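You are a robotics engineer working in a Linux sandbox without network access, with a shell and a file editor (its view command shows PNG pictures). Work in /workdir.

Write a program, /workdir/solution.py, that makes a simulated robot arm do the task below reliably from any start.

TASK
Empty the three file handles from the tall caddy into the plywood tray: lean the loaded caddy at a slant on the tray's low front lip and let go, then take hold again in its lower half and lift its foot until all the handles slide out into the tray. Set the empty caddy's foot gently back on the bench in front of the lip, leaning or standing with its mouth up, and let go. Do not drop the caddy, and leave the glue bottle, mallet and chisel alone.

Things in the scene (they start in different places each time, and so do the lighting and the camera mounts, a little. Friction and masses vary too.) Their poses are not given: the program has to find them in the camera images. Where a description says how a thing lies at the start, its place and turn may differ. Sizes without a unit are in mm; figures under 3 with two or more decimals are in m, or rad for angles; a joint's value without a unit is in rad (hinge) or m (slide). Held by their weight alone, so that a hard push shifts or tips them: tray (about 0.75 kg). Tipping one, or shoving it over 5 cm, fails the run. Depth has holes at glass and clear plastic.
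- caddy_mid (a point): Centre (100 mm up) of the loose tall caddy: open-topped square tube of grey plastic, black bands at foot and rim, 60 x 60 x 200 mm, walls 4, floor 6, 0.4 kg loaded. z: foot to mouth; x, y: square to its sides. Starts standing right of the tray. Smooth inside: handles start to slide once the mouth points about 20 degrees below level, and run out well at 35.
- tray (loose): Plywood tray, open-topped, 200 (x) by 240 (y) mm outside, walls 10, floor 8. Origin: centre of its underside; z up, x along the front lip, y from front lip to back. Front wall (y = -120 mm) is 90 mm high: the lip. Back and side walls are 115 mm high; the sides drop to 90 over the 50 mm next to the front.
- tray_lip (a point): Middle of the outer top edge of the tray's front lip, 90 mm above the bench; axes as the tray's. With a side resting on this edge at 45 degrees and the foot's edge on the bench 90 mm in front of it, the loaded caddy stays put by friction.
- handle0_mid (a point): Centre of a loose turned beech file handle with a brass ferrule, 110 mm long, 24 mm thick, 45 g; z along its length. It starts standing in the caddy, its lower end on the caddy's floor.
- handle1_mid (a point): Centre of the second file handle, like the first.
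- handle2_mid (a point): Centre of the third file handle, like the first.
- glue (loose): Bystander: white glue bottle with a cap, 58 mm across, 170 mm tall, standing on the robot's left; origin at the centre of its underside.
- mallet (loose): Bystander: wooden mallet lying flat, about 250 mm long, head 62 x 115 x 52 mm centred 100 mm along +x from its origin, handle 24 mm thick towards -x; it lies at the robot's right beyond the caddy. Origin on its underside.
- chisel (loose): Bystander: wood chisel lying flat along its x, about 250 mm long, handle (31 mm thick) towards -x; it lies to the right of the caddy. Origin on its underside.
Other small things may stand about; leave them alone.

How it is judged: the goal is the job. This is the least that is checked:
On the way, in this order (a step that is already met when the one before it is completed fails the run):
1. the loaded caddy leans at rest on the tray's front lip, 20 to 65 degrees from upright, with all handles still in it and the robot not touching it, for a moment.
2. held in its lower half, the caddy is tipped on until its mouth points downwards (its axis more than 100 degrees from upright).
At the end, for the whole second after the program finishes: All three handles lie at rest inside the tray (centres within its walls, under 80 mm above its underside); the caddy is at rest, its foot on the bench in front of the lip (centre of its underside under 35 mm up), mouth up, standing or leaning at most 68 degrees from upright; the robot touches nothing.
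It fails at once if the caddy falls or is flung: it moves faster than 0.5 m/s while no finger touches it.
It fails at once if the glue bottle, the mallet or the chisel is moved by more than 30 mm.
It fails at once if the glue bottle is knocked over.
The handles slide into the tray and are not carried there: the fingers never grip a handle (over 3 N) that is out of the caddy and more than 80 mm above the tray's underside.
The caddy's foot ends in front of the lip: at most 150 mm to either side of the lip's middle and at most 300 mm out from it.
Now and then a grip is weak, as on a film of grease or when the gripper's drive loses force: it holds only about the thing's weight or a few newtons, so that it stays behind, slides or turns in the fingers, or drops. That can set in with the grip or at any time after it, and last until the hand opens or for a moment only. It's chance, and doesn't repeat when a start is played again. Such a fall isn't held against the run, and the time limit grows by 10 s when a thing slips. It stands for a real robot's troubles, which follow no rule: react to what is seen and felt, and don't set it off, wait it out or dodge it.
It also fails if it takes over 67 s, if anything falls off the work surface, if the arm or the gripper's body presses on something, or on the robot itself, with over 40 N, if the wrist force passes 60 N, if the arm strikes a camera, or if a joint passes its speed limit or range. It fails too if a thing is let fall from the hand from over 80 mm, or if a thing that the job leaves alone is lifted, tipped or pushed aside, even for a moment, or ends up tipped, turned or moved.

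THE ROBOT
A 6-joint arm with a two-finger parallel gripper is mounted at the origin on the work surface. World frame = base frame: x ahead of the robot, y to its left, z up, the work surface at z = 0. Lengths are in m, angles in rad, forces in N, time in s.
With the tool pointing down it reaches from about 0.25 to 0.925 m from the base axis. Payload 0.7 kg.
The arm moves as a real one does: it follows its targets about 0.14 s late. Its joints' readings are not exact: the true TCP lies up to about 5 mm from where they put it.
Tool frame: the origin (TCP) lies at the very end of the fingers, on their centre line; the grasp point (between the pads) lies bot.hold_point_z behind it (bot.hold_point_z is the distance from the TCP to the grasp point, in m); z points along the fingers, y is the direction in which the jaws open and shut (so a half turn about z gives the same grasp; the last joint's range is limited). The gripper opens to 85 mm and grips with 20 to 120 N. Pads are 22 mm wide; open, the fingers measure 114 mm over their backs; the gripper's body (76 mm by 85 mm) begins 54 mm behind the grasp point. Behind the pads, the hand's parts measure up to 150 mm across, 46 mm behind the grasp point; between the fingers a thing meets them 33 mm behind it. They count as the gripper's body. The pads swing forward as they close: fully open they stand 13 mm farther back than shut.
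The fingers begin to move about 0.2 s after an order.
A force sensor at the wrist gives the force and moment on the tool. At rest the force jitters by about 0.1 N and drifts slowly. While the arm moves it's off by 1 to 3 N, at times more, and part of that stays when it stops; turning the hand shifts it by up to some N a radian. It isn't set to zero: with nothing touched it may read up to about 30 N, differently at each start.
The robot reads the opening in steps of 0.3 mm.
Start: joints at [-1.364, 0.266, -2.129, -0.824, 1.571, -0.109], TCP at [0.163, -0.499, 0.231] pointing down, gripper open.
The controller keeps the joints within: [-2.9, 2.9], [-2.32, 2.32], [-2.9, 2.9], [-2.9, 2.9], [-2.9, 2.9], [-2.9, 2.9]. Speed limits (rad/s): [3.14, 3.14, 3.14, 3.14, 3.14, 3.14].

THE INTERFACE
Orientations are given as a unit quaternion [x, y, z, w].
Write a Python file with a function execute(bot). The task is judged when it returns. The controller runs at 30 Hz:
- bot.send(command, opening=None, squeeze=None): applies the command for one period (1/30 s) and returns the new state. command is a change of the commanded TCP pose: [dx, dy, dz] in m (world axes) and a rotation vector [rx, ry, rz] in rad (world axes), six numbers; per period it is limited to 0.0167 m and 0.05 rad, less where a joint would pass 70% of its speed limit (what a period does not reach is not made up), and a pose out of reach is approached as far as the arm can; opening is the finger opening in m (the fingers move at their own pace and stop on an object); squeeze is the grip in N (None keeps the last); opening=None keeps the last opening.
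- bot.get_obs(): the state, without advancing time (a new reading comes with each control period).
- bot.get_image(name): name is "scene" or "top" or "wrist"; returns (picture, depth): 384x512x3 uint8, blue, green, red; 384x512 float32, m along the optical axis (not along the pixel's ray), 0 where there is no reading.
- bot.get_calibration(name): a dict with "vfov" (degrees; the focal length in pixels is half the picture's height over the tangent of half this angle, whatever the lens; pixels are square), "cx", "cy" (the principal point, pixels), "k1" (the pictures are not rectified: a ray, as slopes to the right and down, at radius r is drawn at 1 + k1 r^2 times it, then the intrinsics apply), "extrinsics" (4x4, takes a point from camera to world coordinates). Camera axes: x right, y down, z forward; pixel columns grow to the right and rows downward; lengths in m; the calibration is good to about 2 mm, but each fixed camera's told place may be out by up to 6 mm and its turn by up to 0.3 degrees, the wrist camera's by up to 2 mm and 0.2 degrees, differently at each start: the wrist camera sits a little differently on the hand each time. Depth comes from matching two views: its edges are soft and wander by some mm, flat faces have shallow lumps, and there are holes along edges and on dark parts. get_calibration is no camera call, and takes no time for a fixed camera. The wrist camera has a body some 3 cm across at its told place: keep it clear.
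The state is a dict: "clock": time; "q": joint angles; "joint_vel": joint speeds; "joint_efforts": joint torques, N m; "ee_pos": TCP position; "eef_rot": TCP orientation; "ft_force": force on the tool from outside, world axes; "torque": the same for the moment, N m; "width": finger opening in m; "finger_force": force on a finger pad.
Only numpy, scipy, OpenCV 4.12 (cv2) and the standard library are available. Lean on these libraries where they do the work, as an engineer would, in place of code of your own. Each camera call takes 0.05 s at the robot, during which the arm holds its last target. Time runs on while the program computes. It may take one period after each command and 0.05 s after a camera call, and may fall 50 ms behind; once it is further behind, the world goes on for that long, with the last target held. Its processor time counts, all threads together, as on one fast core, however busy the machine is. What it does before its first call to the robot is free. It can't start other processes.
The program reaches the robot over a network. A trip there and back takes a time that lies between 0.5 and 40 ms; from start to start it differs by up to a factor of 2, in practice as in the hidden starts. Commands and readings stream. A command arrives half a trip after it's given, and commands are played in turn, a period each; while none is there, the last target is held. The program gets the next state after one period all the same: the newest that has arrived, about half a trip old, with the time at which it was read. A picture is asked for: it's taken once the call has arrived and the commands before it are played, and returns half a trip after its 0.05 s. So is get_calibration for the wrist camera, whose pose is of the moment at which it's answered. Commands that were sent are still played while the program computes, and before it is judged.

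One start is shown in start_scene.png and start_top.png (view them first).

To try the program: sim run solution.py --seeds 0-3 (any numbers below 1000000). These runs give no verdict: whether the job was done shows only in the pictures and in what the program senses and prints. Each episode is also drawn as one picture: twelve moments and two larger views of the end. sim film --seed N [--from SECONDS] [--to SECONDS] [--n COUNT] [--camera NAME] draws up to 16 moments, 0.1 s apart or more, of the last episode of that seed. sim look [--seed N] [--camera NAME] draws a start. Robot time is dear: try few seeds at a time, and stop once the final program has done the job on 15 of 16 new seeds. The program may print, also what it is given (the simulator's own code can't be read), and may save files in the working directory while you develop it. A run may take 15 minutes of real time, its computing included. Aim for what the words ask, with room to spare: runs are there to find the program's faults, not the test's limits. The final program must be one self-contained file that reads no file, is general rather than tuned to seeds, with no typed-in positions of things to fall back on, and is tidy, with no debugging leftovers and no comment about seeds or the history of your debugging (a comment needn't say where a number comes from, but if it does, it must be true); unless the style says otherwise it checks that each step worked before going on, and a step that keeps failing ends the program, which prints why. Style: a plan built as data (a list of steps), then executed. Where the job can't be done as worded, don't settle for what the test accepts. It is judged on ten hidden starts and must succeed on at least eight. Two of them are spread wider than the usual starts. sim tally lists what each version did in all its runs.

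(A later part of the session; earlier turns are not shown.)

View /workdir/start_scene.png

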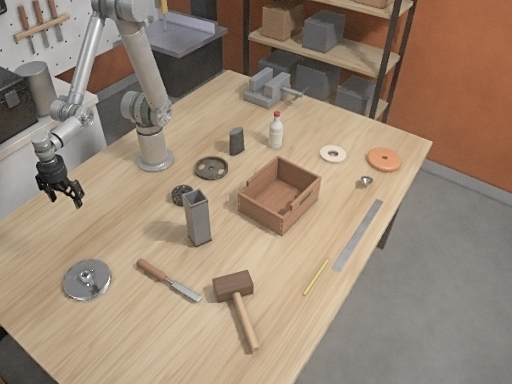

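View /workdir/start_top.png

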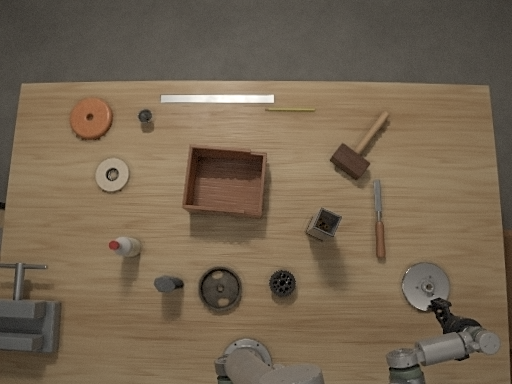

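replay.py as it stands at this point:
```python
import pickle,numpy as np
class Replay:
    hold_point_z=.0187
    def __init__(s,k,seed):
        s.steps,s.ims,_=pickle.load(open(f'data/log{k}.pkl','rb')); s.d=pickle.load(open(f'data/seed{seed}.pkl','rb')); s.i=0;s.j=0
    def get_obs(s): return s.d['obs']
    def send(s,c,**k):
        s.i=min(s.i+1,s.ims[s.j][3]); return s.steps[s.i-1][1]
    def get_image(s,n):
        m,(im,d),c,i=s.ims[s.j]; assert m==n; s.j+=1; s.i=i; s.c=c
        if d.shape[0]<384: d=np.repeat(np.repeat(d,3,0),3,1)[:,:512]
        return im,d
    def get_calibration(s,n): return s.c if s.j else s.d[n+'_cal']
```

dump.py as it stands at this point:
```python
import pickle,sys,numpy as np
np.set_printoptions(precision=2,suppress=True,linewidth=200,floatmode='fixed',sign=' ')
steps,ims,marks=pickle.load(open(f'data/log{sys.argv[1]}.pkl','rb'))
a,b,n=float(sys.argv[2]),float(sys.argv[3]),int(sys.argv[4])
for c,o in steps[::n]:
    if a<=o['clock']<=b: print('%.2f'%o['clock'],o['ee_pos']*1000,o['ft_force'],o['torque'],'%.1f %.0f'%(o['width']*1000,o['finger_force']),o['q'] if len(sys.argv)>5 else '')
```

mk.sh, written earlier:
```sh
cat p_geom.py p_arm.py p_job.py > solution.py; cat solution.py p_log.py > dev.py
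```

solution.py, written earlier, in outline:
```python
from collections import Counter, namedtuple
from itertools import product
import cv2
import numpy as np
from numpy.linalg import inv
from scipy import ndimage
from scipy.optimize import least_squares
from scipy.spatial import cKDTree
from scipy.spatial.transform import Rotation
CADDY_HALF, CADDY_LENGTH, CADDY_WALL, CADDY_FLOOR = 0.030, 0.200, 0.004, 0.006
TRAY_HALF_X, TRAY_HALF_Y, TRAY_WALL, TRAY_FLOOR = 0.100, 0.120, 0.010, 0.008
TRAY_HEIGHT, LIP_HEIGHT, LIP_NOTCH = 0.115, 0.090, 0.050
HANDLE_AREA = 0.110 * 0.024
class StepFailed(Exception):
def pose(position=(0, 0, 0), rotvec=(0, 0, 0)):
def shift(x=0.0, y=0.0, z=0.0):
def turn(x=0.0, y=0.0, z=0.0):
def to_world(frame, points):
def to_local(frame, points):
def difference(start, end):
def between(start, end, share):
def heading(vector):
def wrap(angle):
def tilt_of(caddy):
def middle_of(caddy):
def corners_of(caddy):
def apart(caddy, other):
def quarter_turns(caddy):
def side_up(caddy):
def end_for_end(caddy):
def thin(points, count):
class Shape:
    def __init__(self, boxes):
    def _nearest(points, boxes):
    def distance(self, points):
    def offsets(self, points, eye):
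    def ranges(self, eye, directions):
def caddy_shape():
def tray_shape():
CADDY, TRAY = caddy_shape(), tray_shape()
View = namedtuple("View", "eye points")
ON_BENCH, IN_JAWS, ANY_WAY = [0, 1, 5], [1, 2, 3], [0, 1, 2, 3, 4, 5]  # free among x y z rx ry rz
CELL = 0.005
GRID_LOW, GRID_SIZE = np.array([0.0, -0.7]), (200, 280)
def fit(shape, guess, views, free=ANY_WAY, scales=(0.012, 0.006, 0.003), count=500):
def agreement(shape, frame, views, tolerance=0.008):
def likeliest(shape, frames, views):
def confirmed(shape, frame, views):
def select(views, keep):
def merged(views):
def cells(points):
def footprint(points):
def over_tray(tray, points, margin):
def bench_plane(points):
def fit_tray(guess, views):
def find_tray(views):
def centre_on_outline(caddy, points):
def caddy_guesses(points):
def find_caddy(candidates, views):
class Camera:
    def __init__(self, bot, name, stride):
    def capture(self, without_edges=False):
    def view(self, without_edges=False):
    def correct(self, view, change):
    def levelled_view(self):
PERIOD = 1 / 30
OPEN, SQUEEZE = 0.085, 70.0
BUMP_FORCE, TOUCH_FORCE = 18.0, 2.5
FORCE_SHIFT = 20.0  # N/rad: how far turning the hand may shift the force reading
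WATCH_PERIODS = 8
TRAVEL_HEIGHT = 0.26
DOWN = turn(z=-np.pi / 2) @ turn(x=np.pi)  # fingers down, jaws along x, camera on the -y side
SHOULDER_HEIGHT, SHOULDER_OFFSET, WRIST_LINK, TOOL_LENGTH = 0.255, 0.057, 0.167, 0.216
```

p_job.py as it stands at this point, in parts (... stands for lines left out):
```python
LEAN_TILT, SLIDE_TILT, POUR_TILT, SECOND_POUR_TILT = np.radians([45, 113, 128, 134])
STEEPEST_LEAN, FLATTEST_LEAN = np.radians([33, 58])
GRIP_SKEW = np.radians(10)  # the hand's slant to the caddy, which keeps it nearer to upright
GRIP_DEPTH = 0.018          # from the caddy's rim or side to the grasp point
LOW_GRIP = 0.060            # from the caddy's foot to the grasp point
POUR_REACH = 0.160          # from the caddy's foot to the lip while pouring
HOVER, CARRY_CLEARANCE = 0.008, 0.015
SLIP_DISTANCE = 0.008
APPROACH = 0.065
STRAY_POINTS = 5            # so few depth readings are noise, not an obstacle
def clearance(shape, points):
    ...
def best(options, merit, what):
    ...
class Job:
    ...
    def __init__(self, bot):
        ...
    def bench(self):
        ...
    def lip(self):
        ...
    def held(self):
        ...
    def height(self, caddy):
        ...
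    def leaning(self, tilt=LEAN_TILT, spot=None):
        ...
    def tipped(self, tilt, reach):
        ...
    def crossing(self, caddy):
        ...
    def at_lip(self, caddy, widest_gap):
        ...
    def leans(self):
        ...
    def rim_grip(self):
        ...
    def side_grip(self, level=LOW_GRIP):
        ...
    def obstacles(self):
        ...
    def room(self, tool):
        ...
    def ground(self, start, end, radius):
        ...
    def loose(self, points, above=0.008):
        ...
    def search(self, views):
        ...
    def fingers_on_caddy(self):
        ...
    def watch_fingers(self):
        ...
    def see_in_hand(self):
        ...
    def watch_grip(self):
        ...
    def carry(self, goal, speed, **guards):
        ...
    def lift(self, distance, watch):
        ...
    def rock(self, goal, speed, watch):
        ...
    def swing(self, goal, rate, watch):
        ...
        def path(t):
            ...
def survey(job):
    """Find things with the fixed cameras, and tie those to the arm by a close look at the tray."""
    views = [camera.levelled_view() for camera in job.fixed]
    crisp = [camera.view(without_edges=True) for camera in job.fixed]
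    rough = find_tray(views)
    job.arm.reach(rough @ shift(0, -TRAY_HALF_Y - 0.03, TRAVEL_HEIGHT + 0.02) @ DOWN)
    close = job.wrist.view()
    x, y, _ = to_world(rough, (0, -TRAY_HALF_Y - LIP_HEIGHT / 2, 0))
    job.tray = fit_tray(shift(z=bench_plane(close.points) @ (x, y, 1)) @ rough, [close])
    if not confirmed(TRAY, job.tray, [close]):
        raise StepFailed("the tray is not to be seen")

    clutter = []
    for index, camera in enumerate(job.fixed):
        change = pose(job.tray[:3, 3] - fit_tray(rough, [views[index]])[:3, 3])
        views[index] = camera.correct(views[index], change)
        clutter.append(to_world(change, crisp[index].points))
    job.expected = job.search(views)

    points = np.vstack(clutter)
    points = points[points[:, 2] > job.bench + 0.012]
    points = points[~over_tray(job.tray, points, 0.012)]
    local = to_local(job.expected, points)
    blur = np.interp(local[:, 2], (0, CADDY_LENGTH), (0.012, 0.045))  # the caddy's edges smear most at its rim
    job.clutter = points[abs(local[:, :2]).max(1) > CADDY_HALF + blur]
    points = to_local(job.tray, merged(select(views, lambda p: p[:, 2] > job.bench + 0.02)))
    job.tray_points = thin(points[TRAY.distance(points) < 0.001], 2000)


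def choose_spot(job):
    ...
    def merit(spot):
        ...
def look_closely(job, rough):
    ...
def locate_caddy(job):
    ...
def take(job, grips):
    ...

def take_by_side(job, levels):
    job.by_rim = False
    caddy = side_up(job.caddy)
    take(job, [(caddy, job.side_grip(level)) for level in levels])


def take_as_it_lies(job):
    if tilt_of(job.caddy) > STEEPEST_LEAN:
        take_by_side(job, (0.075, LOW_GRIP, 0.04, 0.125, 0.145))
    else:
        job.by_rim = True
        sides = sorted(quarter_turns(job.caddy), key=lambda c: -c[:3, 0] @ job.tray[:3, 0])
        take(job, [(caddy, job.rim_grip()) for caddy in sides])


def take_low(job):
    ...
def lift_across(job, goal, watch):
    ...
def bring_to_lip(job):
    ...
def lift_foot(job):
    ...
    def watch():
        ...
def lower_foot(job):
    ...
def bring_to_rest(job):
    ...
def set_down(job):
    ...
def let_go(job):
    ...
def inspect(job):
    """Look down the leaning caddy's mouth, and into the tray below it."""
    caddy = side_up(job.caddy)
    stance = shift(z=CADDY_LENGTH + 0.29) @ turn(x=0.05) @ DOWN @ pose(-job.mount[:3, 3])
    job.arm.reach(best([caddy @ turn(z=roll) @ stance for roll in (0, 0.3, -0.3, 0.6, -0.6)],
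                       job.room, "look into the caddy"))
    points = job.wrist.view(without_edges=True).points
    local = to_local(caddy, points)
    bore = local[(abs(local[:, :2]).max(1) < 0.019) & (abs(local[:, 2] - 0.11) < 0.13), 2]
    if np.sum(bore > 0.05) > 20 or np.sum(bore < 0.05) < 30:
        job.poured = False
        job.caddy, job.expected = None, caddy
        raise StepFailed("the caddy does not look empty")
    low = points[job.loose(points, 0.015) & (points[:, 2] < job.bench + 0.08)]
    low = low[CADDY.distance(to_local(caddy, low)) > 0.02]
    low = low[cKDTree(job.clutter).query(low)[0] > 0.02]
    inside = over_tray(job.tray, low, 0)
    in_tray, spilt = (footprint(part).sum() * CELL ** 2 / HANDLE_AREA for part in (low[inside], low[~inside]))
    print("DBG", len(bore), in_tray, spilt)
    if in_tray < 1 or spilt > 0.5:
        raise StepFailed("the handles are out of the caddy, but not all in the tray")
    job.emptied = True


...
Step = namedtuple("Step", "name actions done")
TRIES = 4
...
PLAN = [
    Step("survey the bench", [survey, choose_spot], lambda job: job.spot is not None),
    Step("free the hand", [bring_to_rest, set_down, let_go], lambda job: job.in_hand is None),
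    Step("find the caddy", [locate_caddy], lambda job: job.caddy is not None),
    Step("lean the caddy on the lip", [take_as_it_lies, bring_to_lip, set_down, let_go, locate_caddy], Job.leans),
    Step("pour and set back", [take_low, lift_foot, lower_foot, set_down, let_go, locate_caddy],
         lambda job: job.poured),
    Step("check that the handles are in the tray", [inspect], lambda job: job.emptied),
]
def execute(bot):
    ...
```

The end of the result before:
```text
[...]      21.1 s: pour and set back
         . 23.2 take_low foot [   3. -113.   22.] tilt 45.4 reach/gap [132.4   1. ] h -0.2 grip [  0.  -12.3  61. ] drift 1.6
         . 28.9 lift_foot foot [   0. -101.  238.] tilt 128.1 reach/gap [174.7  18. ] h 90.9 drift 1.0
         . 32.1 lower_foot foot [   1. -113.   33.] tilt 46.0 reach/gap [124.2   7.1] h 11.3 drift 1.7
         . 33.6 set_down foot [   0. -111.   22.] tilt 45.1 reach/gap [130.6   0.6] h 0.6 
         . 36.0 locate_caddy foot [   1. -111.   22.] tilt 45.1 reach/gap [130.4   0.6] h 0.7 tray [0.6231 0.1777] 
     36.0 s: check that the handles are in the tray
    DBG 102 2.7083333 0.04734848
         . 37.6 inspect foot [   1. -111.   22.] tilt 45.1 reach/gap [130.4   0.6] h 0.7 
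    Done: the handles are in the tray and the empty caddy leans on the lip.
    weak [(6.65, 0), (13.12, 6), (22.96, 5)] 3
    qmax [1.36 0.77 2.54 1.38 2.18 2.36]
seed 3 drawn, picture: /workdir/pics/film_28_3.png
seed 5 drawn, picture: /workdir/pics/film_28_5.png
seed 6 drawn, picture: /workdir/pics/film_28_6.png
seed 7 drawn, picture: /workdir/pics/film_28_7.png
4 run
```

```bash
cd /workdir; cat > t5.py <<'E'
from solution import *
from replay import *
np.set_printoptions(precision=3,suppress=True,linewidth=200)
tiles=[]
for k,s in[(3553077,6),(3281411,5),(3296172,2),(3501407,8),(3549946,10),(3192439,4)]:
    b=Replay(k,s);j=Job(b);survey(j);choose_spot(j);locate_caddy(j)
    sides=sorted(quarter_turns(j.caddy), key=lambda c: -c[:3, 0] @ j.tray[:3, 0])
    print(s,j.spot,len(j.clutter),np.array([(j.room(c@j.rim_grip()),ease(c@j.rim_grip())) for c in sides]).ravel())
    im=np.zeros((500,600,3),'u1');P=j.clutter[np.argsort(j.clutter[:,2])]
    col=cv2.applyColorMap(np.clip(P[:,2]/.2*255,0,255).astype('u1')[:,None],cv2.COLORMAP_TURBO)[:,0]
    px=lambda p:(int(270-p[1]*620),int(580-p[0]*620))
    for p,c in zip(P,col): cv2.circle(im,px(p),1,c.tolist(),-1)
    for p in to_world(j.tray,j.tray_points): im[px(p)[::-1]]=128
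    for p in corners_of(j.caddy): cv2.circle(im,px(p),2,(255,255,255))
    tiles.append(im)
cv2.imwrite('pics/x.png',np.vstack([np.hstack(tiles[:3]),np.hstack(tiles[3:])]))
E
python3 t5.py
```

View /workdir/pics/x.png

```text
6 -0.042 8664 [1 1 1 1 1 1 1 1]
5 0 10767 [1.    1.    1.    1.    0.482 0.482 1.    1.   ]
2 -0.015 10524 [1 1 1 1 1 1 1 1]
8 0 9505 [1 1 1 1 1 1 1 1]
10 0 10343 [1.   1.   1.   1.   1.   1.   0.58 0.58]
4 0 11166 [ 1.     1.     1.     1.    -0.531 -0.531  1.     1.   ]
```

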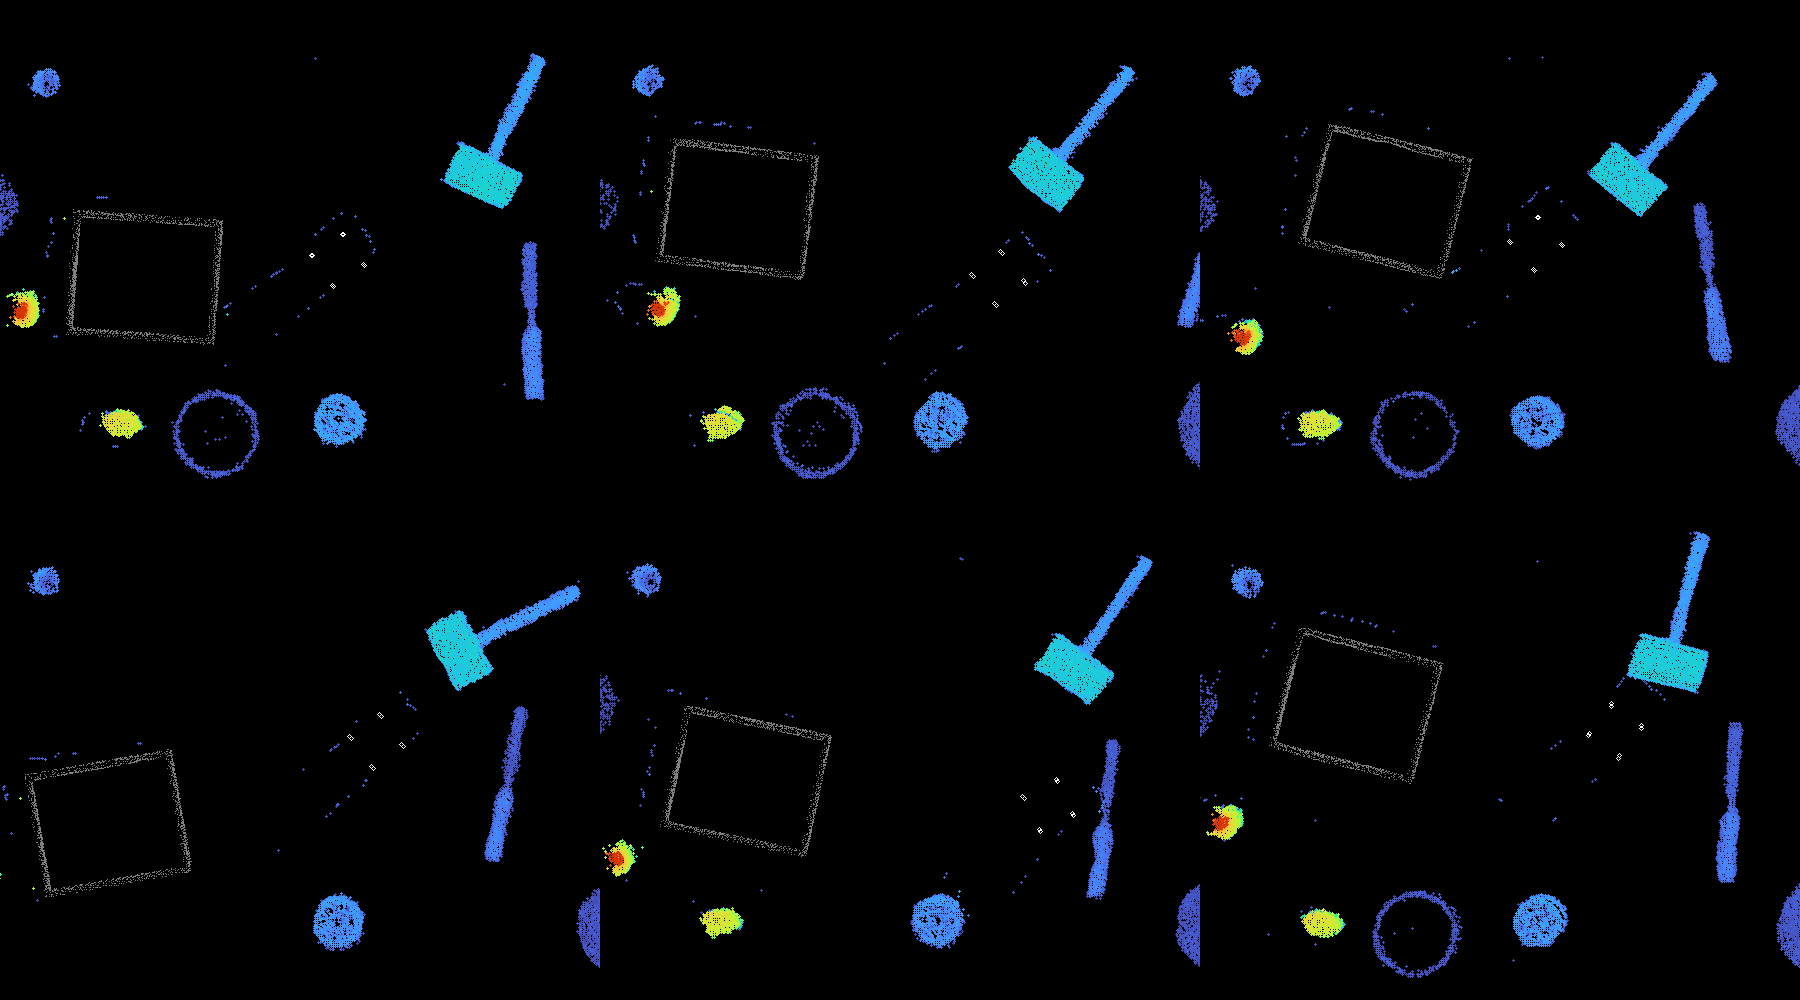

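```bash
cd /workdir; python3 - <<'E'
s=open('p_job.py').read()
def rep(a,b):
    global s
    assert a in s,a
    s=s.replace(a,b)
rep('''    job.clutter = points[abs(local[:, :2]).max(1) > CADDY_HALF + blur]
''','''    points = points[abs(local[:, :2]).max(1) > CADDY_HALF + blur]
    job.clutter = points[cKDTree(points).query_ball_point(points, 0.010, return_length=True) > 2 * STRAY_POINTS]
''')
rep('''        sides = sorted(quarter_turns(job.caddy), key=lambda c: -c[:3, 0] @ job.tray[:3, 0])
''','''        jaws = job.tray[:3, 0] - 0.2 * job.arm.target[:3, 1]  # along the lip; in a tie, as they are now
        sides = sorted(quarter_turns(job.caddy), key=lambda c: -c[:3, 0] @ jaws)
''')
rep('''def take_as_it_lies(job):
''','''def take_as_it_lies(job):
    if tilt_of(job.caddy) > np.pi - STEEPEST_LEAN:
        raise StepFailed("the caddy stands on its mouth")
''')
rep('''    print("DBG", len(bore), in_tray, spilt)
''','')
open('p_job.py','w').write(s)
E
sh mk.sh; python3 t5.py
cat >> inj.py <<'E'
_init=Job.__init__
def _init2(j,b): _init(j,b); j.poured=True
Job.__init__=_init2
E
echo '{"3285538":["lift",3.0,0.4,0.061],"3553077":["bring",2.4,0.5,0.063]}' > cases.json; sim run inj.py --seeds 6,9
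```

```text
6 0 7857 [1 1 1 1 1 1 1 1]
5 0 9844 [1.    1.    1.    1.    0.482 0.482 1.    1.   ]
2 0 9668 [1 1 1 1 1 1 1 1]
8 0 9008 [1 1 1 1 1 1 1 1]
10 0 9605 [1.   1.   1.   1.   1.   1.   0.58 0.58]
4 0 10271 [ 1.     1.     1.     1.    -0.531 -0.531  1.     1.   ]
seed 6: ran (44.05 s, 0.79 s of it while the program computed)
  peaks (forces smoothed over 0.04 s; joint_speed as a share of its limit): {'wrist_N': 9.16, 'joint_speed': 0.55}
  printed:
    log 3553077
      0.0 s: survey the bench
         . 3.1 choose_spot tray [0.4884 0.2032 0.0044] -4 spot 0 
      3.1 s: find the caddy
         . 4.7 locate_caddy foot [  50. -189.    0.] tilt 0.8 reach/gap [ 87.7 159.9] h -0.1 tray [0.4884 0.2032] 
      4.7 s: lean the caddy on the lip
         . 6.6 take_as_it_lies foot [  51. -189.    1.] tilt 0.9 reach/gap [ 86.6 159.7] h 0.9 grip [  0.   -0.6 182.2] drift 1.2
    INJECT 9.0083 ['bring', 2.4, 0.5, 0.063]
         . 9.5 bring_to_lip foot [  -0. -117.   24.] tilt 18.0 reach/gap [100.6  61.3] h 14.6 drift 1000.0
      9.5 s: 'lean the caddy on the lip' failed: the caddy is not in the fingers
      9.5 s: free the hand
         . 9.8 bring_to_rest foot [   0. -116.   25.] tilt 23.8 reach/gap [108.5  49.3] h 12.4 drift 1000.0
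         . 9.8 set_down foot [   0. -116.   25.] tilt 23.8 reach/gap [108.5  49.3] h 12.4 
     11.5 s: find the caddy
         . 13.2 locate_caddy foot [  -1. -115.    0.] tilt 1.3 reach/gap [89.2 85.8] h -0.8 tray [0.488  0.2031] 
     13.2 s: lean the caddy on the lip
         . 15.1 take_as_it_lies foot [   0. -116.    1.] tilt 1.4 reach/gap [88.3 86.2] h 0.1 grip [ -0.   -0.1 182.3] drift 0.3
         . 18.2 bring_to_lip foot [  -0. -111.   29.] tilt 43.8 reach/gap [124.4   8.4] h 8.5 drift 1.1
         . 19.9 set_down foot [   1. -112.   20.] tilt 45.1 reach/gap [131.9  -0.3] h -0.8 
         . 22.6 locate_caddy foot [  -2. -112.   22.] tilt 45.1 reach/gap [130.7   0.5] h 0.3 tray [0.4882 0.2022] 
     22.6 s: check that the handles are in the tray
     24.1 s: 'check that the handles are in the tray' failed: the caddy does not look empty
     24.1 s: find the caddy
         . 26.1 locate_caddy foot [  -3. -112.   21.] tilt 45.1 reach/gap [131.7   0.5] h -0.4 tray [0.4881 0.2021] 
     26.1 s: pour and set back
         . 28.2 take_low foot [  -2. -114.   22.] tilt 45.5 reach/gap [132.8   1.1] h -0.0 grip [ -0.  -12.1  61.1] drift 1.7
         . 33.9 lift_foot foot [   0. -101.  238.] tilt 128.1 reach/gap [174.8  18.2] h 91.2 drift 0.9
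         . 37.2 lower_foot foot [   0. -113.   32.] tilt 46.1 reach/gap [124.8   6.6] h 10.7 drift 1.3
         . 38.6 set_down foot [   1. -112.   22.] tilt 45.1 reach/gap [130.6   0.8] h 0.8 
         . 41.1 locate_caddy foot [   1. -111.   21.] tilt 44.9 reach/gap [130.3   0.2] h 0.1 tray [0.4882 0.2027] 
     41.1 s: check that the handles are in the tray
         . 42.6 inspect foot [   1. -111.   21.] tilt 44.9 reach/gap [130.3   0.2] h 0.1 
    Done: the handles are in the tray and the empty caddy leans on the lip.
    weak [(6.38, 0), (9.24, 0), (9.28, 0), (9.31, 3), (9.34, 0), (9.38, 0), (9.41, 0), (9.44, 0)] 20
    qmax [1.36 0.69 2.42 1.37 2.16 2.43]
seed 9: ran (60.03 s, 0.77 s of it while the program computed)
  peaks (forces smoothed over 0.04 s; joint_speed as a share of its limit): {'wrist_N': 9.39, 'joint_speed': 0.38}
  printed:
    log 3285538
      0.0 s: survey the bench
         . 3.2 choose_spot tray [0.5105 0.1789 0.0036] 10 spot 0 
      3.2 s: find the caddy
         . 5.1 locate_caddy foot [ -32. -283.    0.] tilt 1.5 reach/gap [ 92.1 252.3] h -0.5 tray [0.5105 0.1789] 
      5.1 s: lean the caddy on the lip
         . 7.0 take_as_it_lies foot [ -31. -283.    2.] tilt 1.7 reach/gap [ 91.  252.6] h 0.7 grip [  0.   -0.4 182.1] drift 0.9
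         . 7.2 bring_to_lip foot [ -31. -283.    1.] tilt 1.7 reach/gap [ 91.1 252.4] h 0.5 drift 0.5
      7.2 s: 'lean the caddy on the lip' failed: the grip has lost its force
      7.2 s: free the hand
         . 8.0 bring_to_rest foot [ -32. -283.    6.] tilt 0.6 reach/gap [ 85.5 252.8] h 5.7 drift 1.8
         . 9.8 set_down foot [ -32. -284.   -8.] tilt 0.1 reach/gap [ 98.5 253.6] h -8.1 drift 3.9
     10.9 s: find the caddy
         . 12.0 locate_caddy foot [ -31. -284.    0.] tilt 0.8 reach/gap [ 91.3 253.3] h -0.3 tray [0.5105 0.1789] 
     12.0 s: lean the caddy on the lip
         . 13.9 take_as_it_lies foot [ -30. -284.    1.] tilt 1.0 reach/gap [ 90.1 253.8] h 0.9 grip [  0.   -0.2 181.9] drift 0.7
         . 14.1 bring_to_lip foot [ -30. -284.    1.] tilt 0.9 reach/gap [ 90.3 253.6] h 0.5 drift 0.5
     14.1 s: 'lean the caddy on the lip' failed: the grip has lost its force
     14.1 s: free the hand
         . 14.8 bring_to_rest foot [ -31. -284.    5.] tilt 0.2 reach/gap [ 85.8 253.5] h 4.5 drift 1.9
         . 16.7 set_down foot [ -31. -285.   -8.] tilt 0.1 reach/gap [ 98.5 254.6] h -8.1 drift 3.7
     17.8 s: find the caddy
         . 18.8 locate_caddy foot [ -26. -286.    0.] tilt 1.5 reach/gap [ 92.4 254.7] h -0.4 tray [0.5105 0.1789] 
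     18.8 s: lean the caddy on the lip
         . 20.8 take_as_it_lies foot [ -25. -286.    2.] tilt 1.7 reach/gap [ 91.2 255.2] h 0.8 grip [ -0.   -0.2 182.1] drift 0.7
         . 25.0 bring_to_lip foot [  -2. -111.   30.] tilt 43.8 reach/gap [123.9   9. ] h 9.3 drift 0.9
         . 26.6 set_down foot [   1. -112.   21.] tilt 45.1 reach/gap [131.5   0.1] h -0.3 
         . 29.3 locate_caddy foot [  -2. -112.   21.] tilt 45.1 reach/gap [131.4   0.4] h -0.2 tray [0.5106 0.1782] 
     29.3 s: check that the handles are in the tray
     30.8 s: 'check that the handles are in the tray' failed: the caddy does not look empty
     30.8 s: find the caddy
         . 32.8 locate_caddy foot [  -4. -112.   21.] tilt 45.1 reach/gap [131.9   0.4] h -0.4 tray [0.5105 0.1782] 
     32.8 s: pour and set back
         . 34.9 take_low foot [  -3. -113.   22.] tilt 45.7 reach/gap [132.3   0.4] h 0.3 grip [  0.  -12.6  60.2] drift 1.8
    INJECT 37.95 ['lift', 3.0, 0.4, 0.061]
         . 38.2 lift_foot foot [   0. -128.  178.] tilt 108.8 reach/gap [154.2   8.2] h 84.5 drift 2.3
     38.2 s: 'pour and set back' failed: the grip has lost its force
     38.2 s: free the hand
         . 38.5 bring_to_rest foot [   0. -123.  191.] tilt 113.8 reach/gap [157.5   8.5] h 82.3 drift 1000.0
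         . 38.5 set_down foot [   0. -123.  191.] tilt 113.8 reach/gap [157.5   8.5] h 82.3 
     40.2 s: find the caddy
         . 42.2 locate_caddy foot [   5. -136.   24.] tilt 52.5 reach/gap [152.1   0. ] h -0.4 tray [0.5102 0.1782] 
     42.2 s: pour and set back
         . 44.4 take_low foot [   5. -137.   25.] tilt 53.0 reach/gap [152.5   0.4] h 0.6 grip [  0.  -12.2  60.1] drift 1.0
         . 49.8 lift_foot foot [   0. -101.  238.] tilt 128.1 reach/gap [174.6  17.9] h 90.8 drift 1.3
         . 53.1 lower_foot foot [   0. -113.   32.] tilt 46.1 reach/gap [125.3   6.6] h 10.3 drift 1.5
         . 54.6 set_down foot [   1. -112.   22.] tilt 45.1 reach/gap [130.9   1.1] h 0.8 
         . 57.0 locate_caddy foot [   1. -113.   21.] tilt 45.2 reach/gap [132.2   0.2] h -0.8 tray [0.5103 0.1786] 
     57.0 s: check that the handles are in the tray
         . 58.6 inspect foot [   1. -113.   21.] tilt 45.2 reach/gap [132.2   0.2] h -0.8 
    Done: the handles are in the tray and the empty caddy leans on the lip.
    weak [(6.8, 0), (7.1, 31), (7.13, 23), (7.17, 22), (7.26, 19), (7.29, 19), (7.33, 20), (7.36, 20)] 177
    qmax [1.36 0.69 2.34 1.24 2.1  2.16]
seed 6 drawn, picture: /workdir/pics/film_30_6.png
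seed 9 drawn, picture: /workdir/pics/film_30_9.png
2 run
```

```bash
cd /workdir; python3 dump.py 3285538 6.7 7.6 2; echo; python3 dump.py 3285538 13.6 14.5 2; echo; python3 dump.py 3285538 20.5 21.3 2; sed -n '/what is known/,$p' solution.py
```

```text
6.70 [ 542.30 -220.52  168.39] [-5.42 -4.73 -7.06] [-0.13  0.10 -0.02] 75.5 0 
6.77 [ 542.28 -220.45  168.35] [-5.52 -4.72 -7.01] [-0.12  0.10 -0.02] 66.4 0 
6.83 [ 542.72 -220.59  168.80] [-6.74 -5.27  4.18] [ 0.02  0.33  0.00] 59.1 76 
6.90 [ 542.80 -220.68  168.83] [-7.84 -4.84  0.98] [ 0.23  1.18  0.08] 59.1 76 
6.97 [ 542.79 -220.68  168.83] [-7.97 -5.10  0.50] [ 0.20  1.13  0.07] 59.1 76 
7.10 [ 542.63 -220.56  168.62] [-6.99 -4.86 -6.43] [ 0.00  0.74  0.02] 59.7 31 
7.17 [ 542.56 -220.52  168.54] [-6.96 -4.75 -5.98] [ 0.01  0.67  0.03] 59.7 22 
7.29 [ 541.89 -220.09  167.97] [-5.44 -5.18 -5.37] [-0.12  0.16 -0.05] 59.7 19 
7.36 [ 541.63 -219.92  167.75] [-4.62 -5.60 -5.08] [-0.19 -0.16 -0.09] 59.7 20 
7.42 [ 541.45 -219.80  167.60] [-4.00 -5.58 -5.17] [-0.25 -0.38 -0.11] 59.7 20 
7.49 [ 541.10 -219.59  167.56] [-4.72 -5.48 -7.52] [-0.26 -0.21 -0.06] 59.7 20 

13.62 [ 546.06 -221.19  168.11] [-5.83 -4.88 -7.11] [-0.13  0.07 -0.02] 70.5 0 
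13.69 [ 546.04 -221.15  168.08] [-5.77 -4.90 -7.21] [-0.14  0.09 -0.01] 61.0 0 
13.76 [ 546.50 -221.31  168.46] [-6.29 -5.13 -2.64] [ 0.02  0.65  0.03] 59.1 77 
13.82 [ 546.48 -221.33  168.46] [-6.66 -5.60 -3.50] [-0.02  0.54  0.01] 59.1 77 
13.89 [ 546.48 -221.33  168.46] [-6.62 -5.61 -3.61] [-0.02  0.52  0.03] 59.1 77 
14.03 [ 546.32 -221.21  168.13] [-6.00 -5.10 -5.96] [-0.06  0.31 -0.03] 60.0 11 
14.15 [ 545.72 -220.83  167.61] [-4.50 -5.43 -6.12] [-0.22 -0.22 -0.08] 60.0 9 
14.22 [ 545.40 -220.62  167.35] [-3.74 -5.63 -6.10] [-0.28 -0.48 -0.11] 60.0 11 
14.28 [ 545.05 -220.41  167.05] [-4.03 -5.33 -6.36] [-0.25 -0.35 -0.08] 60.0 9 
14.35 [ 544.83 -220.28  166.90] [-3.47 -5.53 -7.06] [-0.30 -0.45 -0.09] 60.0 10 
14.42 [ 544.52 -220.11  166.95] [-4.50 -5.21 -8.25] [-0.22 -0.15 -0.05] 60.0 8 

20.56 [ 548.50 -221.73  168.31] [-5.61 -5.22 -7.27] [-0.15 -0.00 -0.03] 61.0 0 
20.62 [ 549.03 -221.96  168.80] [-7.21 -4.45  1.52] [ 0.27  1.21  0.09] 59.1 76 
20.69 [ 549.00 -221.98  168.79] [-7.85 -4.99  0.71] [ 0.22  1.13  0.09] 59.1 76 
20.76 [ 549.00 -221.97  168.80] [-7.99 -4.93  0.61] [ 0.21  1.12  0.08] 59.1 76 
20.89 [ 549.00 -221.97  168.79] [-7.94 -4.82  0.55] [ 0.21  1.12  0.08] 59.1 76 
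21.02 [ 548.98 -221.95  168.79] [-6.79 -5.39  1.82] [ 0.10  0.73  0.03] 59.1 76 
21.09 [ 548.85 -221.84  168.81] [-3.54 -6.44 -0.95] [-0.36 -0.46 -0.10] 59.1 76 
21.16 [ 547.39 -220.95  168.70] [-4.68 -5.07 -7.54] [-0.41 -0.46 -0.01] 59.1 75 
21.23 [ 545.26 -219.66  169.54] [ -6.22  -4.07 -12.62] [-0.10  0.21 -0.00] 59.1 76 
# ---------------------------------------------------------------- what is known of the job

LEAN_TILT, SLIDE_TILT, POUR_TILT, SECOND_POUR_TILT = np.radians([45, 113, 128, 134])
STEEPEST_LEAN, FLATTEST_LEAN = np.radians([33, 58])
GRIP_SKEW = np.radians(10)  # the hand's slant to the caddy, which keeps it nearer to upright
GRIP_DEPTH = 0.018          # from the caddy's rim or side to the grasp point
LOW_GRIP = 0.060            # from the caddy's foot to the grasp point
POUR_REACH = 0.160          # from the caddy's foot to the lip while pouring
HOVER, CARRY_CLEARANCE = 0.008, 0.015
SLIP_DISTANCE = 0.008
APPROACH = 0.065
STRAY_POINTS = 5            # so few depth readings are noise, not an obstacle


def clearance(shape, points):
    return np.sort(shape.distance(points))[STRAY_POINTS:].min(initial=1)


def best(options, merit, what):
    """The first of the options with the highest merit; merit runs from 0 (useless) to 1 (ample)."""
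    merits = [min(1, merit(option)) for option in options]
    if max(merits) <= 0:
        raise StepFailed(f"there is no room to {what}")
    return options[int(np.argmax(merits))]


class Job:
    """The robot and its picture of the bench, in the frame of the arm's own readings."""

    def __init__(self, bot):
        self.arm = Arm(bot)
        self.fixed = [Camera(bot, "top", 1), Camera(bot, "scene", 1)]
        self.wrist = Camera(bot, "wrist", 3)
        self.mount = inv(self.arm.tool) @ bot.get_calibration("wrist")["extrinsics"]
        self.grasp_point = shift(z=-bot.hold_point_z)
        self.tray = None
        self.tray_points = None  # of the tray's walls, in its frame
        self.clutter = None      # points of all that is to be left alone
        self.spot = None         # where along the lip the caddy is to lean
        self.caddy = None        # its pose as last seen at rest, if it has not been touched since
        self.expected = None     # where it was put, or is about to be put
        self.origin = None       # where it was taken from
        self.in_hand = None      # its pose in the tool frame
        self.by_rim = False
        self.pour_tilt = POUR_TILT
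        self.poured = False      # it has been tipped far enough for the handles to slide
        self.emptied = False     # and they have been seen to be out

    @property
    def bench(self):
        return self.tray[2, 3]

    @property
    def lip(self):
        return self.tray @ shift(y=-TRAY_HALF_Y)

    @property
    def held(self):
        return self.arm.target @ self.in_hand

    def height(self, caddy):
        return corners_of(caddy)[:, 2].min() - self.bench

    def leaning(self, tilt=LEAN_TILT, spot=None):
        """The caddy's pose with its foot's edge on the bench and its side on the lip."""
        foot = shift(self.spot if spot is None else spot, -LIP_HEIGHT * np.tan(tilt))
        return self.lip @ foot @ turn(x=-tilt) @ shift(y=-CADDY_HALF)

    def tipped(self, tilt, reach):
        """The caddy's pose with its side just clear of the lip, which it crosses at reach from its foot."""
        pivot = self.lip @ shift(self.spot, TRAY_WALL / 2, LIP_HEIGHT + HOVER)
        return pivot @ turn(x=-tilt) @ shift(0, -CADDY_HALF - TRAY_WALL / 2 * abs(np.cos(tilt)), -reach)

    def crossing(self, caddy):
        """The caddy's tilt, its reach from foot to lip, and the gap between its side and the lip."""
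        local = inv(self.lip) @ caddy
        tilt = np.arctan2(local[1, 2], local[2, 2])
        _, across, reach = to_local(pose(local[:3, 3], (-tilt, 0, 0)), (0, TRAY_WALL / 2, LIP_HEIGHT))
        return tilt, reach, across - CADDY_HALF - TRAY_WALL / 2 * abs(np.cos(tilt))

    def at_lip(self, caddy, widest_gap):
        tilt, reach, gap = self.crossing(caddy)
        square = abs(caddy[:3, 2] @ self.tray[:3, 0]) < 0.3
        between_sides = abs(to_local(self.lip, to_world(caddy, (0, 0, reach)))[0]) < 0.06
        return square and between_sides and tilt > 0.3 and 0.06 < reach < CADDY_LENGTH and abs(gap) < widest_gap

    def leans(self):
        return (self.at_lip(self.caddy, 0.012) and abs(self.height(self.caddy)) < 0.010
                and STEEPEST_LEAN < tilt_of(self.caddy) < FLATTEST_LEAN)

    def rim_grip(self):
        """The tool's pose in the caddy's frame when the fingers come down over the mouth."""
        return shift(z=CADDY_LENGTH - GRIP_DEPTH) @ turn(x=GRIP_SKEW) @ DOWN @ inv(self.grasp_point)

    def side_grip(self, level=LOW_GRIP):
        """The same when they come over its -y side, with the camera towards the nearer end."""
        flip = turn(z=0 if level < CADDY_LENGTH / 2 else np.pi)
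        place = shift(0, GRIP_DEPTH - CADDY_HALF, level)
        return place @ turn(x=np.pi / 2 - GRIP_SKEW) @ DOWN @ flip @ inv(self.grasp_point)

    def obstacles(self):
        return np.vstack([self.clutter, to_world(self.tray, self.tray_points)])

    def room(self, tool):
        """The merit of a pose of the open hand: clear of obstacles, and easy for the arm."""
        points = to_local(tool, self.obstacles())
        camera = np.linalg.norm(points - self.mount[:3, 3], axis=1).min() - CAMERA_RADIUS
        return min(ease(tool), camera / 0.015, clearance(HAND, points) / 0.015)

    def ground(self, start, end, radius):
        """The height of the tallest obstacle within radius of the line from start to end."""
        points = self.obstacles()
        near = cKDTree(np.linspace(start[:2], end[:2], 30)).query(points[:, :2])[0] < radius
        return np.sort(points[near, 2] - self.bench)[:-STRAY_POINTS].max(initial=0)

    def loose(self, points, above=0.008):
        """Which of the points belong to neither bench nor tray."""
        keep = points[:, 2] > self.bench + above
        keep[keep] = TRAY.distance(to_local(self.tray, points[keep])) > 0.008
        return keep

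    def search(self, views):
        """The caddy's rough pose, wherever it is."""
        candidates = select(views, lambda p: self.loose(p, 0.04))
        if self.clutter is not None:
            known = cKDTree(self.obstacles())
            candidates = select(candidates, lambda p: known.query(p)[0] > 0.008)
        return find_caddy(candidates, views)

    def fingers_on_caddy(self):
        return abs(self.arm.state["width"] - 2 * CADDY_HALF - 0.004) < 0.010

    def watch_fingers(self):
        if not self.fingers_on_caddy():
            raise StepFailed("the caddy is not in the fingers")

    def see_in_hand(self):
        """The caddy's pose in the tool frame as the wrist camera shows it, or None if it is gone."""
        if not self.fingers_on_caddy():
            return None
        points = to_world(self.mount, self.wrist.capture())
        x, y, z = points.T
        view = View(self.mount[:3, 3], points[(abs(y) < 0.022) & ((z > -0.047) | (x > 0.03))])
        points = view.points[np.linalg.norm(view.points, axis=1) < CADDY_LENGTH + 0.02]
        points = points[self.loose(to_world(self.arm.tool, points))]
        for angle in (0, 0.3, -0.3, 0.6, -0.6):
            guess = self.grasp_point @ turn(y=angle) @ inv(self.grasp_point) @ self.in_hand
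            near = points[CADDY.distance(to_local(guess, points)) < 0.04]
            seen = fit(CADDY, guess, [View(view.eye, near)], IN_JAWS, count=200)
            local = to_local(seen, near)
            side = local[abs(local[:, 1] + CADDY_HALF) < 0.003, 2]
            if len(side) < 50:
                continue
            # A flat side does not show a slide along its length; the end nearer to the fingers does.
            if inv(seen)[2, 3] > CADDY_LENGTH / 2:
                seen = seen @ shift(z=np.percentile(side, 99.5) - CADDY_LENGTH)
            else:
                seen = seen @ shift(z=np.percentile(side, 0.5))
            tips = abs(inv(seen)[:3, 3] - (0, 0, CADDY_LENGTH / 2))
            between_pads = tips[1] < CADDY_HALF + 0.008 and tips[2] < CADDY_LENGTH / 2 + 0.008
            if between_pads and confirmed(CADDY, seen, [view]):
                return seen
        return None

    def watch_grip(self):
        seen = self.see_in_hand()
        if seen is None:
            raise StepFailed("the caddy is not in the fingers")
        if apart(seen, self.in_hand) > SLIP_DISTANCE:
            self.in_hand = seen
            raise StepFailed("the caddy slipped in the fingers")
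        if self.arm.state["finger_force"] < SQUEEZE / 2:
            raise StepFailed("the grip has lost its force")

    def carry(self, goal, speed, **guards):
        self.arm.move(goal @ inv(self.in_hand), speed, 0.7, **guards)

    def lift(self, distance, watch):
        if distance > 0:
            self.carry(shift(z=distance) @ self.held, 0.08, watch=watch, limit=2 * BUMP_FORCE)

    def rock(self, goal, speed, watch):
        """Turn the caddy about its foot into the goal pose."""
        start = self.held
        self.arm.follow(lambda t: between(start, goal, t) @ inv(self.in_hand), 0.3 + apart(start, goal) / speed, watch)

    def swing(self, goal, rate, watch):
        """Turn the caddy about the lip into the goal pose."""
        first, last = (np.array(self.crossing(caddy)[:2]) for caddy in (self.held, goal))
        off_first, off_last = inv(self.tipped(*first)) @ self.held, inv(self.tipped(*last)) @ goal

        def path(t):
            offset = between(off_first, off_last, min(1, 2 * t))
            return self.tipped(*(first + t * (last - first))) @ offset @ inv(self.in_hand)

        seconds = max(abs(last[0] - first[0]) / rate, apart(self.held, goal) / 0.1)
        self.arm.follow(path, 0.4 + seconds, watch)


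# ---------------------------------------------------------------- actions

def survey(job):
    """Find things with the fixed cameras, and tie those to the arm by a close look at the tray."""
    views = [camera.levelled_view() for camera in job.fixed]
    crisp = [camera.view(without_edges=True) for camera in job.fixed]
    rough = find_tray(views)
    job.arm.reach(rough @ shift(0, -TRAY_HALF_Y - 0.03, TRAVEL_HEIGHT + 0.02) @ DOWN)
    close = job.wrist.view()
    x, y, _ = to_world(rough, (0, -TRAY_HALF_Y - LIP_HEIGHT / 2, 0))
    job.tray = fit_tray(shift(z=bench_plane(close.points) @ (x, y, 1)) @ rough, [close])
    if not confirmed(TRAY, job.tray, [close]):
        raise StepFailed("the tray is not to be seen")

    clutter = []
    for index, camera in enumerate(job.fixed):
        change = pose(job.tray[:3, 3] - fit_tray(rough, [views[index]])[:3, 3])
        views[index] = camera.correct(views[index], change)
        clutter.append(to_world(change, crisp[index].points))
    job.expected = job.search(views)

    points = np.vstack(clutter)
    points = points[points[:, 2] > job.bench + 0.012]
    points = points[~over_tray(job.tray, points, 0.012)]
    local = to_local(job.expected, points)
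    blur = np.interp(local[:, 2], (0, CADDY_LENGTH), (0.012, 0.045))  # the caddy's edges smear most at its rim
    points = points[abs(local[:, :2]).max(1) > CADDY_HALF + blur]
    job.clutter = points[cKDTree(points).query_ball_point(points, 0.010, return_length=True) > 2 * STRAY_POINTS]
    points = to_local(job.tray, merged(select(views, lambda p: p[:, 2] > job.bench + 0.02)))
    job.tray_points = thin(points[TRAY.distance(points) < 0.001], 2000)


def choose_spot(job):
    """Pick the place along the lip, nearest its middle, that leaves room for caddy, hand and arm."""
    def merit(spot):
        caddy = job.leaning(spot=spot)
        gap = clearance(CADDY, to_local(caddy, job.clutter))
        return min(gap / 0.035, job.room(caddy @ job.side_grip()))

    job.spot = best([0, 0.015, -0.015, 0.03, -0.03, 0.042, -0.042], merit, "lean the caddy on the lip")


def look_closely(job, rough):
    """The caddy's exact pose from the wrist camera, or None if it is not about where it was expected."""
    lying = tilt_of(rough) > FLATTEST_LEAN
    if tilt_of(rough) < STEEPEST_LEAN:
        yaw = heading(max(quarter_turns(rough), key=lambda c: c[:3, 0] @ job.tray[:3, 0])[:, 0])
    else:
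        yaw = heading(rough[:, 2]) - np.pi / 2
    # A slanting view of one end tells the mouth from the foot.
    back, slant = (0.11, 0.5) if lying else (0.05, GRIP_SKEW)
    stance = shift(0, -back, TRAVEL_HEIGHT) @ turn(x=slant) @ DOWN
    around = (0, np.pi, 0.6, -0.6, np.pi + 0.6, np.pi - 0.6, np.pi / 2, -np.pi / 2)
    job.arm.reach(best([shift(*middle_of(rough)[:2]) @ turn(z=yaw + a) @ stance for a in around],
                       lambda tool: 2 * ease(tool), "look at the caddy"))
    views = [job.wrist.view()]
    loose = select(views, job.loose)
    fits = []
    for guess in [rough, end_for_end(rough)] if lying else [rough]:
        for margin in (0.03, 0.01):
            guess = fit(CADDY, guess, select(loose, lambda p: CADDY.distance(to_local(guess, p)) < margin))
        fits.append(centre_on_outline(guess, merged(loose)) if tilt_of(guess) > STEEPEST_LEAN else guess)
    caddy = likeliest(CADDY, fits, views)
    if not confirmed(CADDY, caddy, views):
        return None
    if job.at_lip(caddy, 0.03):
        raised = select(views, lambda p: p[:, 2] > job.bench + 0.03)
        job.tray = fit_tray(job.tray, select(raised, lambda p: CADDY.distance(to_local(caddy, p)) > 0.01))
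    return caddy


def locate_caddy(job):
    job.arm.rise()
    expected, job.expected = job.expected, None
    if expected is not None:
        job.caddy = look_closely(job, expected)
    if job.caddy is None:
        views = [camera.view() for camera in job.fixed + [job.wrist]]
        job.tray = fit_tray(job.tray, views)
        job.caddy = look_closely(job, job.search(views))
    if job.caddy is None:
        raise StepFailed("the caddy is not where the cameras put it")


def take(job, grips):
    """Close the fingers on the caddy with the best of the grips, each a (caddy pose, tool in it)."""
    job.origin, grip = best(grips, lambda g: job.room(g[0] @ g[1]), "take hold of the caddy")
    arm, tool = job.arm, job.origin @ grip
    ready = tool @ shift(z=-APPROACH)
    job.caddy, job.expected = None, job.origin
    if abs(hand_angles(ready)[0] - hand_angles(arm.target)[0]) > 0.4 or tilt_of(job.origin) > FLATTEST_LEAN:
        arm.move(shift(z=max(0, TRAVEL_HEIGHT - ready[2, 3])) @ ready)
    arm.move(ready)
    arm.move(tool, 0.09)
    arm.wait(0.15)
    job.in_hand = inv(grip)
    arm.wait(0.6, opening=0.0, squeeze=SQUEEZE)
    seen = job.see_in_hand()
    if seen is None:
        raise StepFailed("the fingers did not close on the caddy")
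    job.in_hand = seen


def take_by_side(job, levels):
    job.by_rim = False
    caddy = side_up(job.caddy)
    take(job, [(caddy, job.side_grip(level)) for level in levels])


def take_as_it_lies(job):
    if tilt_of(job.caddy) > np.pi - STEEPEST_LEAN:
        raise StepFailed("the caddy stands on its mouth")
    if tilt_of(job.caddy) > STEEPEST_LEAN:
        take_by_side(job, (0.075, LOW_GRIP, 0.04, 0.125, 0.145))
    else:
        job.by_rim = True
        jaws = job.tray[:3, 0] - 0.2 * job.arm.target[:3, 1]  # along the lip; in a tie, as they are now
        sides = sorted(quarter_turns(job.caddy), key=lambda c: -c[:3, 0] @ jaws)
        take(job, [(caddy, job.rim_grip()) for caddy in sides])


def take_low(job):
    take_by_side(job, (LOW_GRIP, 0.075))


def lift_across(job, goal, watch):
    """Bring the caddy over the goal pose, as high as what lies on the way demands."""
    radius = 0.052 if job.by_rim else 0.15
    height = job.ground(job.held[:3, 3] if job.by_rim else middle_of(job.held), middle_of(goal), radius)
    height += CARRY_CLEARANCE
    job.lift(height - job.height(job.held), watch)
    job.carry(shift(z=height - job.height(goal)) @ goal, 0.13, watch=watch)


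def bring_to_lip(job):
    job.expected = job.leaning()
    hovering = shift(z=HOVER) @ job.expected
    if job.at_lip(job.held, 0.03):
        job.lift(HOVER, job.watch_grip)
        job.swing(hovering, 0.6, job.watch_grip)
    elif job.by_rim:
        upright = job.lip @ shift(job.spot, -LIP_HEIGHT * np.tan(LEAN_TILT) - CADDY_HALF, CARRY_CLEARANCE)
        lift_across(job, upright, job.watch_grip)
        job.carry(upright, 0.08, watch=job.watch_grip)
        job.rock(hovering, 0.12, job.watch_grip)
    else:
        lift_across(job, hovering, job.watch_grip)
        job.carry(hovering, 0.08, watch=job.watch_grip)


def lift_foot(job):
    """Tip the caddy over the lip until the handles run out, then raise its mouth off them."""
    def watch():
        job.watch_grip()
        job.poured |= tilt_of(job.held) > SLIDE_TILT

    job.lift(HOVER, watch)
    job.swing(job.tipped(job.pour_tilt, POUR_REACH), 0.55, watch)
    job.pour_tilt = SECOND_POUR_TILT
    for _ in range(3):
        job.arm.wait(0.2)
        watch()
    job.carry(shift(z=0.02) @ job.held, 0.04, watch=watch)


def lower_foot(job):
    job.expected = job.leaning()
    job.swing(shift(z=HOVER) @ job.expected, 0.65, job.watch_grip)


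def bring_to_rest(job):
    """After a mishap, move the caddy from where it now hangs to the nearest place where it can rest."""
    job.arm.wait(0.3)
    seen = job.see_in_hand()
    if seen is not None:
        job.in_hand = seen
    elif not (job.fingers_on_caddy() and job.arm.state["finger_force"] > 1):
        job.expected = None
        return
    held, watch = job.held, job.watch_fingers
    foot = held[:3, 3]
    hover = shift(z=np.clip(job.height(held), 0, 2 * HOVER))
    if job.at_lip(held, 0.06):
        if job.by_rim or job.height(held) < HOVER:
            edge = to_local(job.lip, to_world(held, (0, CADDY_HALF, 0)))
            tilt = np.clip(np.arctan2(-edge[1], LIP_HEIGHT), LEAN_TILT - 0.15, LEAN_TILT + 0.15)
            job.expected = job.leaning(tilt)
            job.rock(hover @ job.expected, 0.07, watch)
        else:
            job.expected = job.leaning()
            job.swing(hover @ job.expected, 0.6, watch)
    elif job.by_rim and job.ground(foot, foot, 0.045) == 0:
        job.expected = shift(*foot[:2], job.bench) @ turn(z=heading(held[:, 0]))
        job.rock(hover @ job.expected, 0.07, watch)
    else:
        job.expected = job.origin
        if np.linalg.norm((middle_of(held) - middle_of(job.origin))[:2]) > 0.04:
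            lift_across(job, job.origin, watch)
        job.carry(hover @ job.origin, 0.05, watch=watch)


def set_down(job):
    """Lower the caddy by feel until it rests."""
    if job.expected is None:
        return
    job.arm.wait(0.3)
    if not job.arm.feel_down(job.held[2, 3] - job.expected[2, 3] + 0.010):
        seen = job.see_in_hand()
        if seen is not None and apart(seen, job.in_hand) < 0.003:
            raise StepFailed("no support was felt under the caddy")


def let_go(job):
    job.arm.wait(0.55, opening=OPEN)
    if job.arm.state["width"] < OPEN - 0.008:
        job.arm.wait(0.6)
    if job.arm.state["width"] < OPEN - 0.015:
        raise StepFailed("the fingers do not open")
    job.in_hand = None
    job.arm.move(job.arm.target @ shift(z=-APPROACH), 0.13)


def inspect(job):
    """Look down the leaning caddy's mouth, and into the tray below it."""
    caddy = side_up(job.caddy)
    stance = shift(z=CADDY_LENGTH + 0.29) @ turn(x=0.05) @ DOWN @ pose(-job.mount[:3, 3])
    job.arm.reach(best([caddy @ turn(z=roll) @ stance for roll in (0, 0.3, -0.3, 0.6, -0.6)],
                       job.room, "look into the caddy"))
    points = job.wrist.view(without_edges=True).points
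    local = to_local(caddy, points)
    bore = local[(abs(local[:, :2]).max(1) < 0.019) & (abs(local[:, 2] - 0.11) < 0.13), 2]
    if np.sum(bore > 0.05) > 20 or np.sum(bore < 0.05) < 30:
        job.poured = False
        job.caddy, job.expected = None, caddy
        raise StepFailed("the caddy does not look empty")
    low = points[job.loose(points, 0.015) & (points[:, 2] < job.bench + 0.08)]
    low = low[CADDY.distance(to_local(caddy, low)) > 0.02]
    low = low[cKDTree(job.clutter).query(low)[0] > 0.02]
    inside = over_tray(job.tray, low, 0)
    in_tray, spilt = (footprint(part).sum() * CELL ** 2 / HANDLE_AREA for part in (low[inside], low[~inside]))
    if in_tray < 1 or spilt > 0.5:
        raise StepFailed("the handles are out of the caddy, but not all in the tray")
    job.emptied = True


# ---------------------------------------------------------------- the plan

Step = namedtuple("Step", "name actions done")
TRIES = 4

# The first step that is not done is always the next one, so a mishap leads back to the step that mends it.
PLAN = [
    Step("survey the bench", [survey, choose_spot], lambda job: job.spot is not None),
    Step("free the hand", [bring_to_rest, set_down, let_go], lambda job: job.in_hand is None),
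    Step("find the caddy", [locate_caddy], lambda job: job.caddy is not None),
    Step("lean the caddy on the lip", [take_as_it_lies, bring_to_lip, set_down, let_go, locate_caddy], Job.leans),
    Step("pour and set back", [take_low, lift_foot, lower_foot, set_down, let_go, locate_caddy],
         lambda job: job.poured),
    Step("check that the handles are in the tray", [inspect], lambda job: job.emptied),
]


def execute(bot):
    job = Job(bot)
    failures = Counter()
    while step := next((step for step in PLAN if not step.done(job)), None):
        print(f"{job.arm.state['clock']:5.1f} s: {step.name}")
        try:
            for action in step.actions:
                action(job)
            if not step.done(job):
                raise StepFailed("it did not have its effect")
        except StepFailed as failure:
            failures[step.name] += 1
            print(f"{job.arm.state['clock']:5.1f} s: '{step.name}' failed: {failure}")
            if failures[step.name] == TRIES:
                print(f"Giving up: '{step.name}' has failed {TRIES} times.")
                return
    print("Done: the handles are in the tray and the empty caddy leans on the lip.")
```

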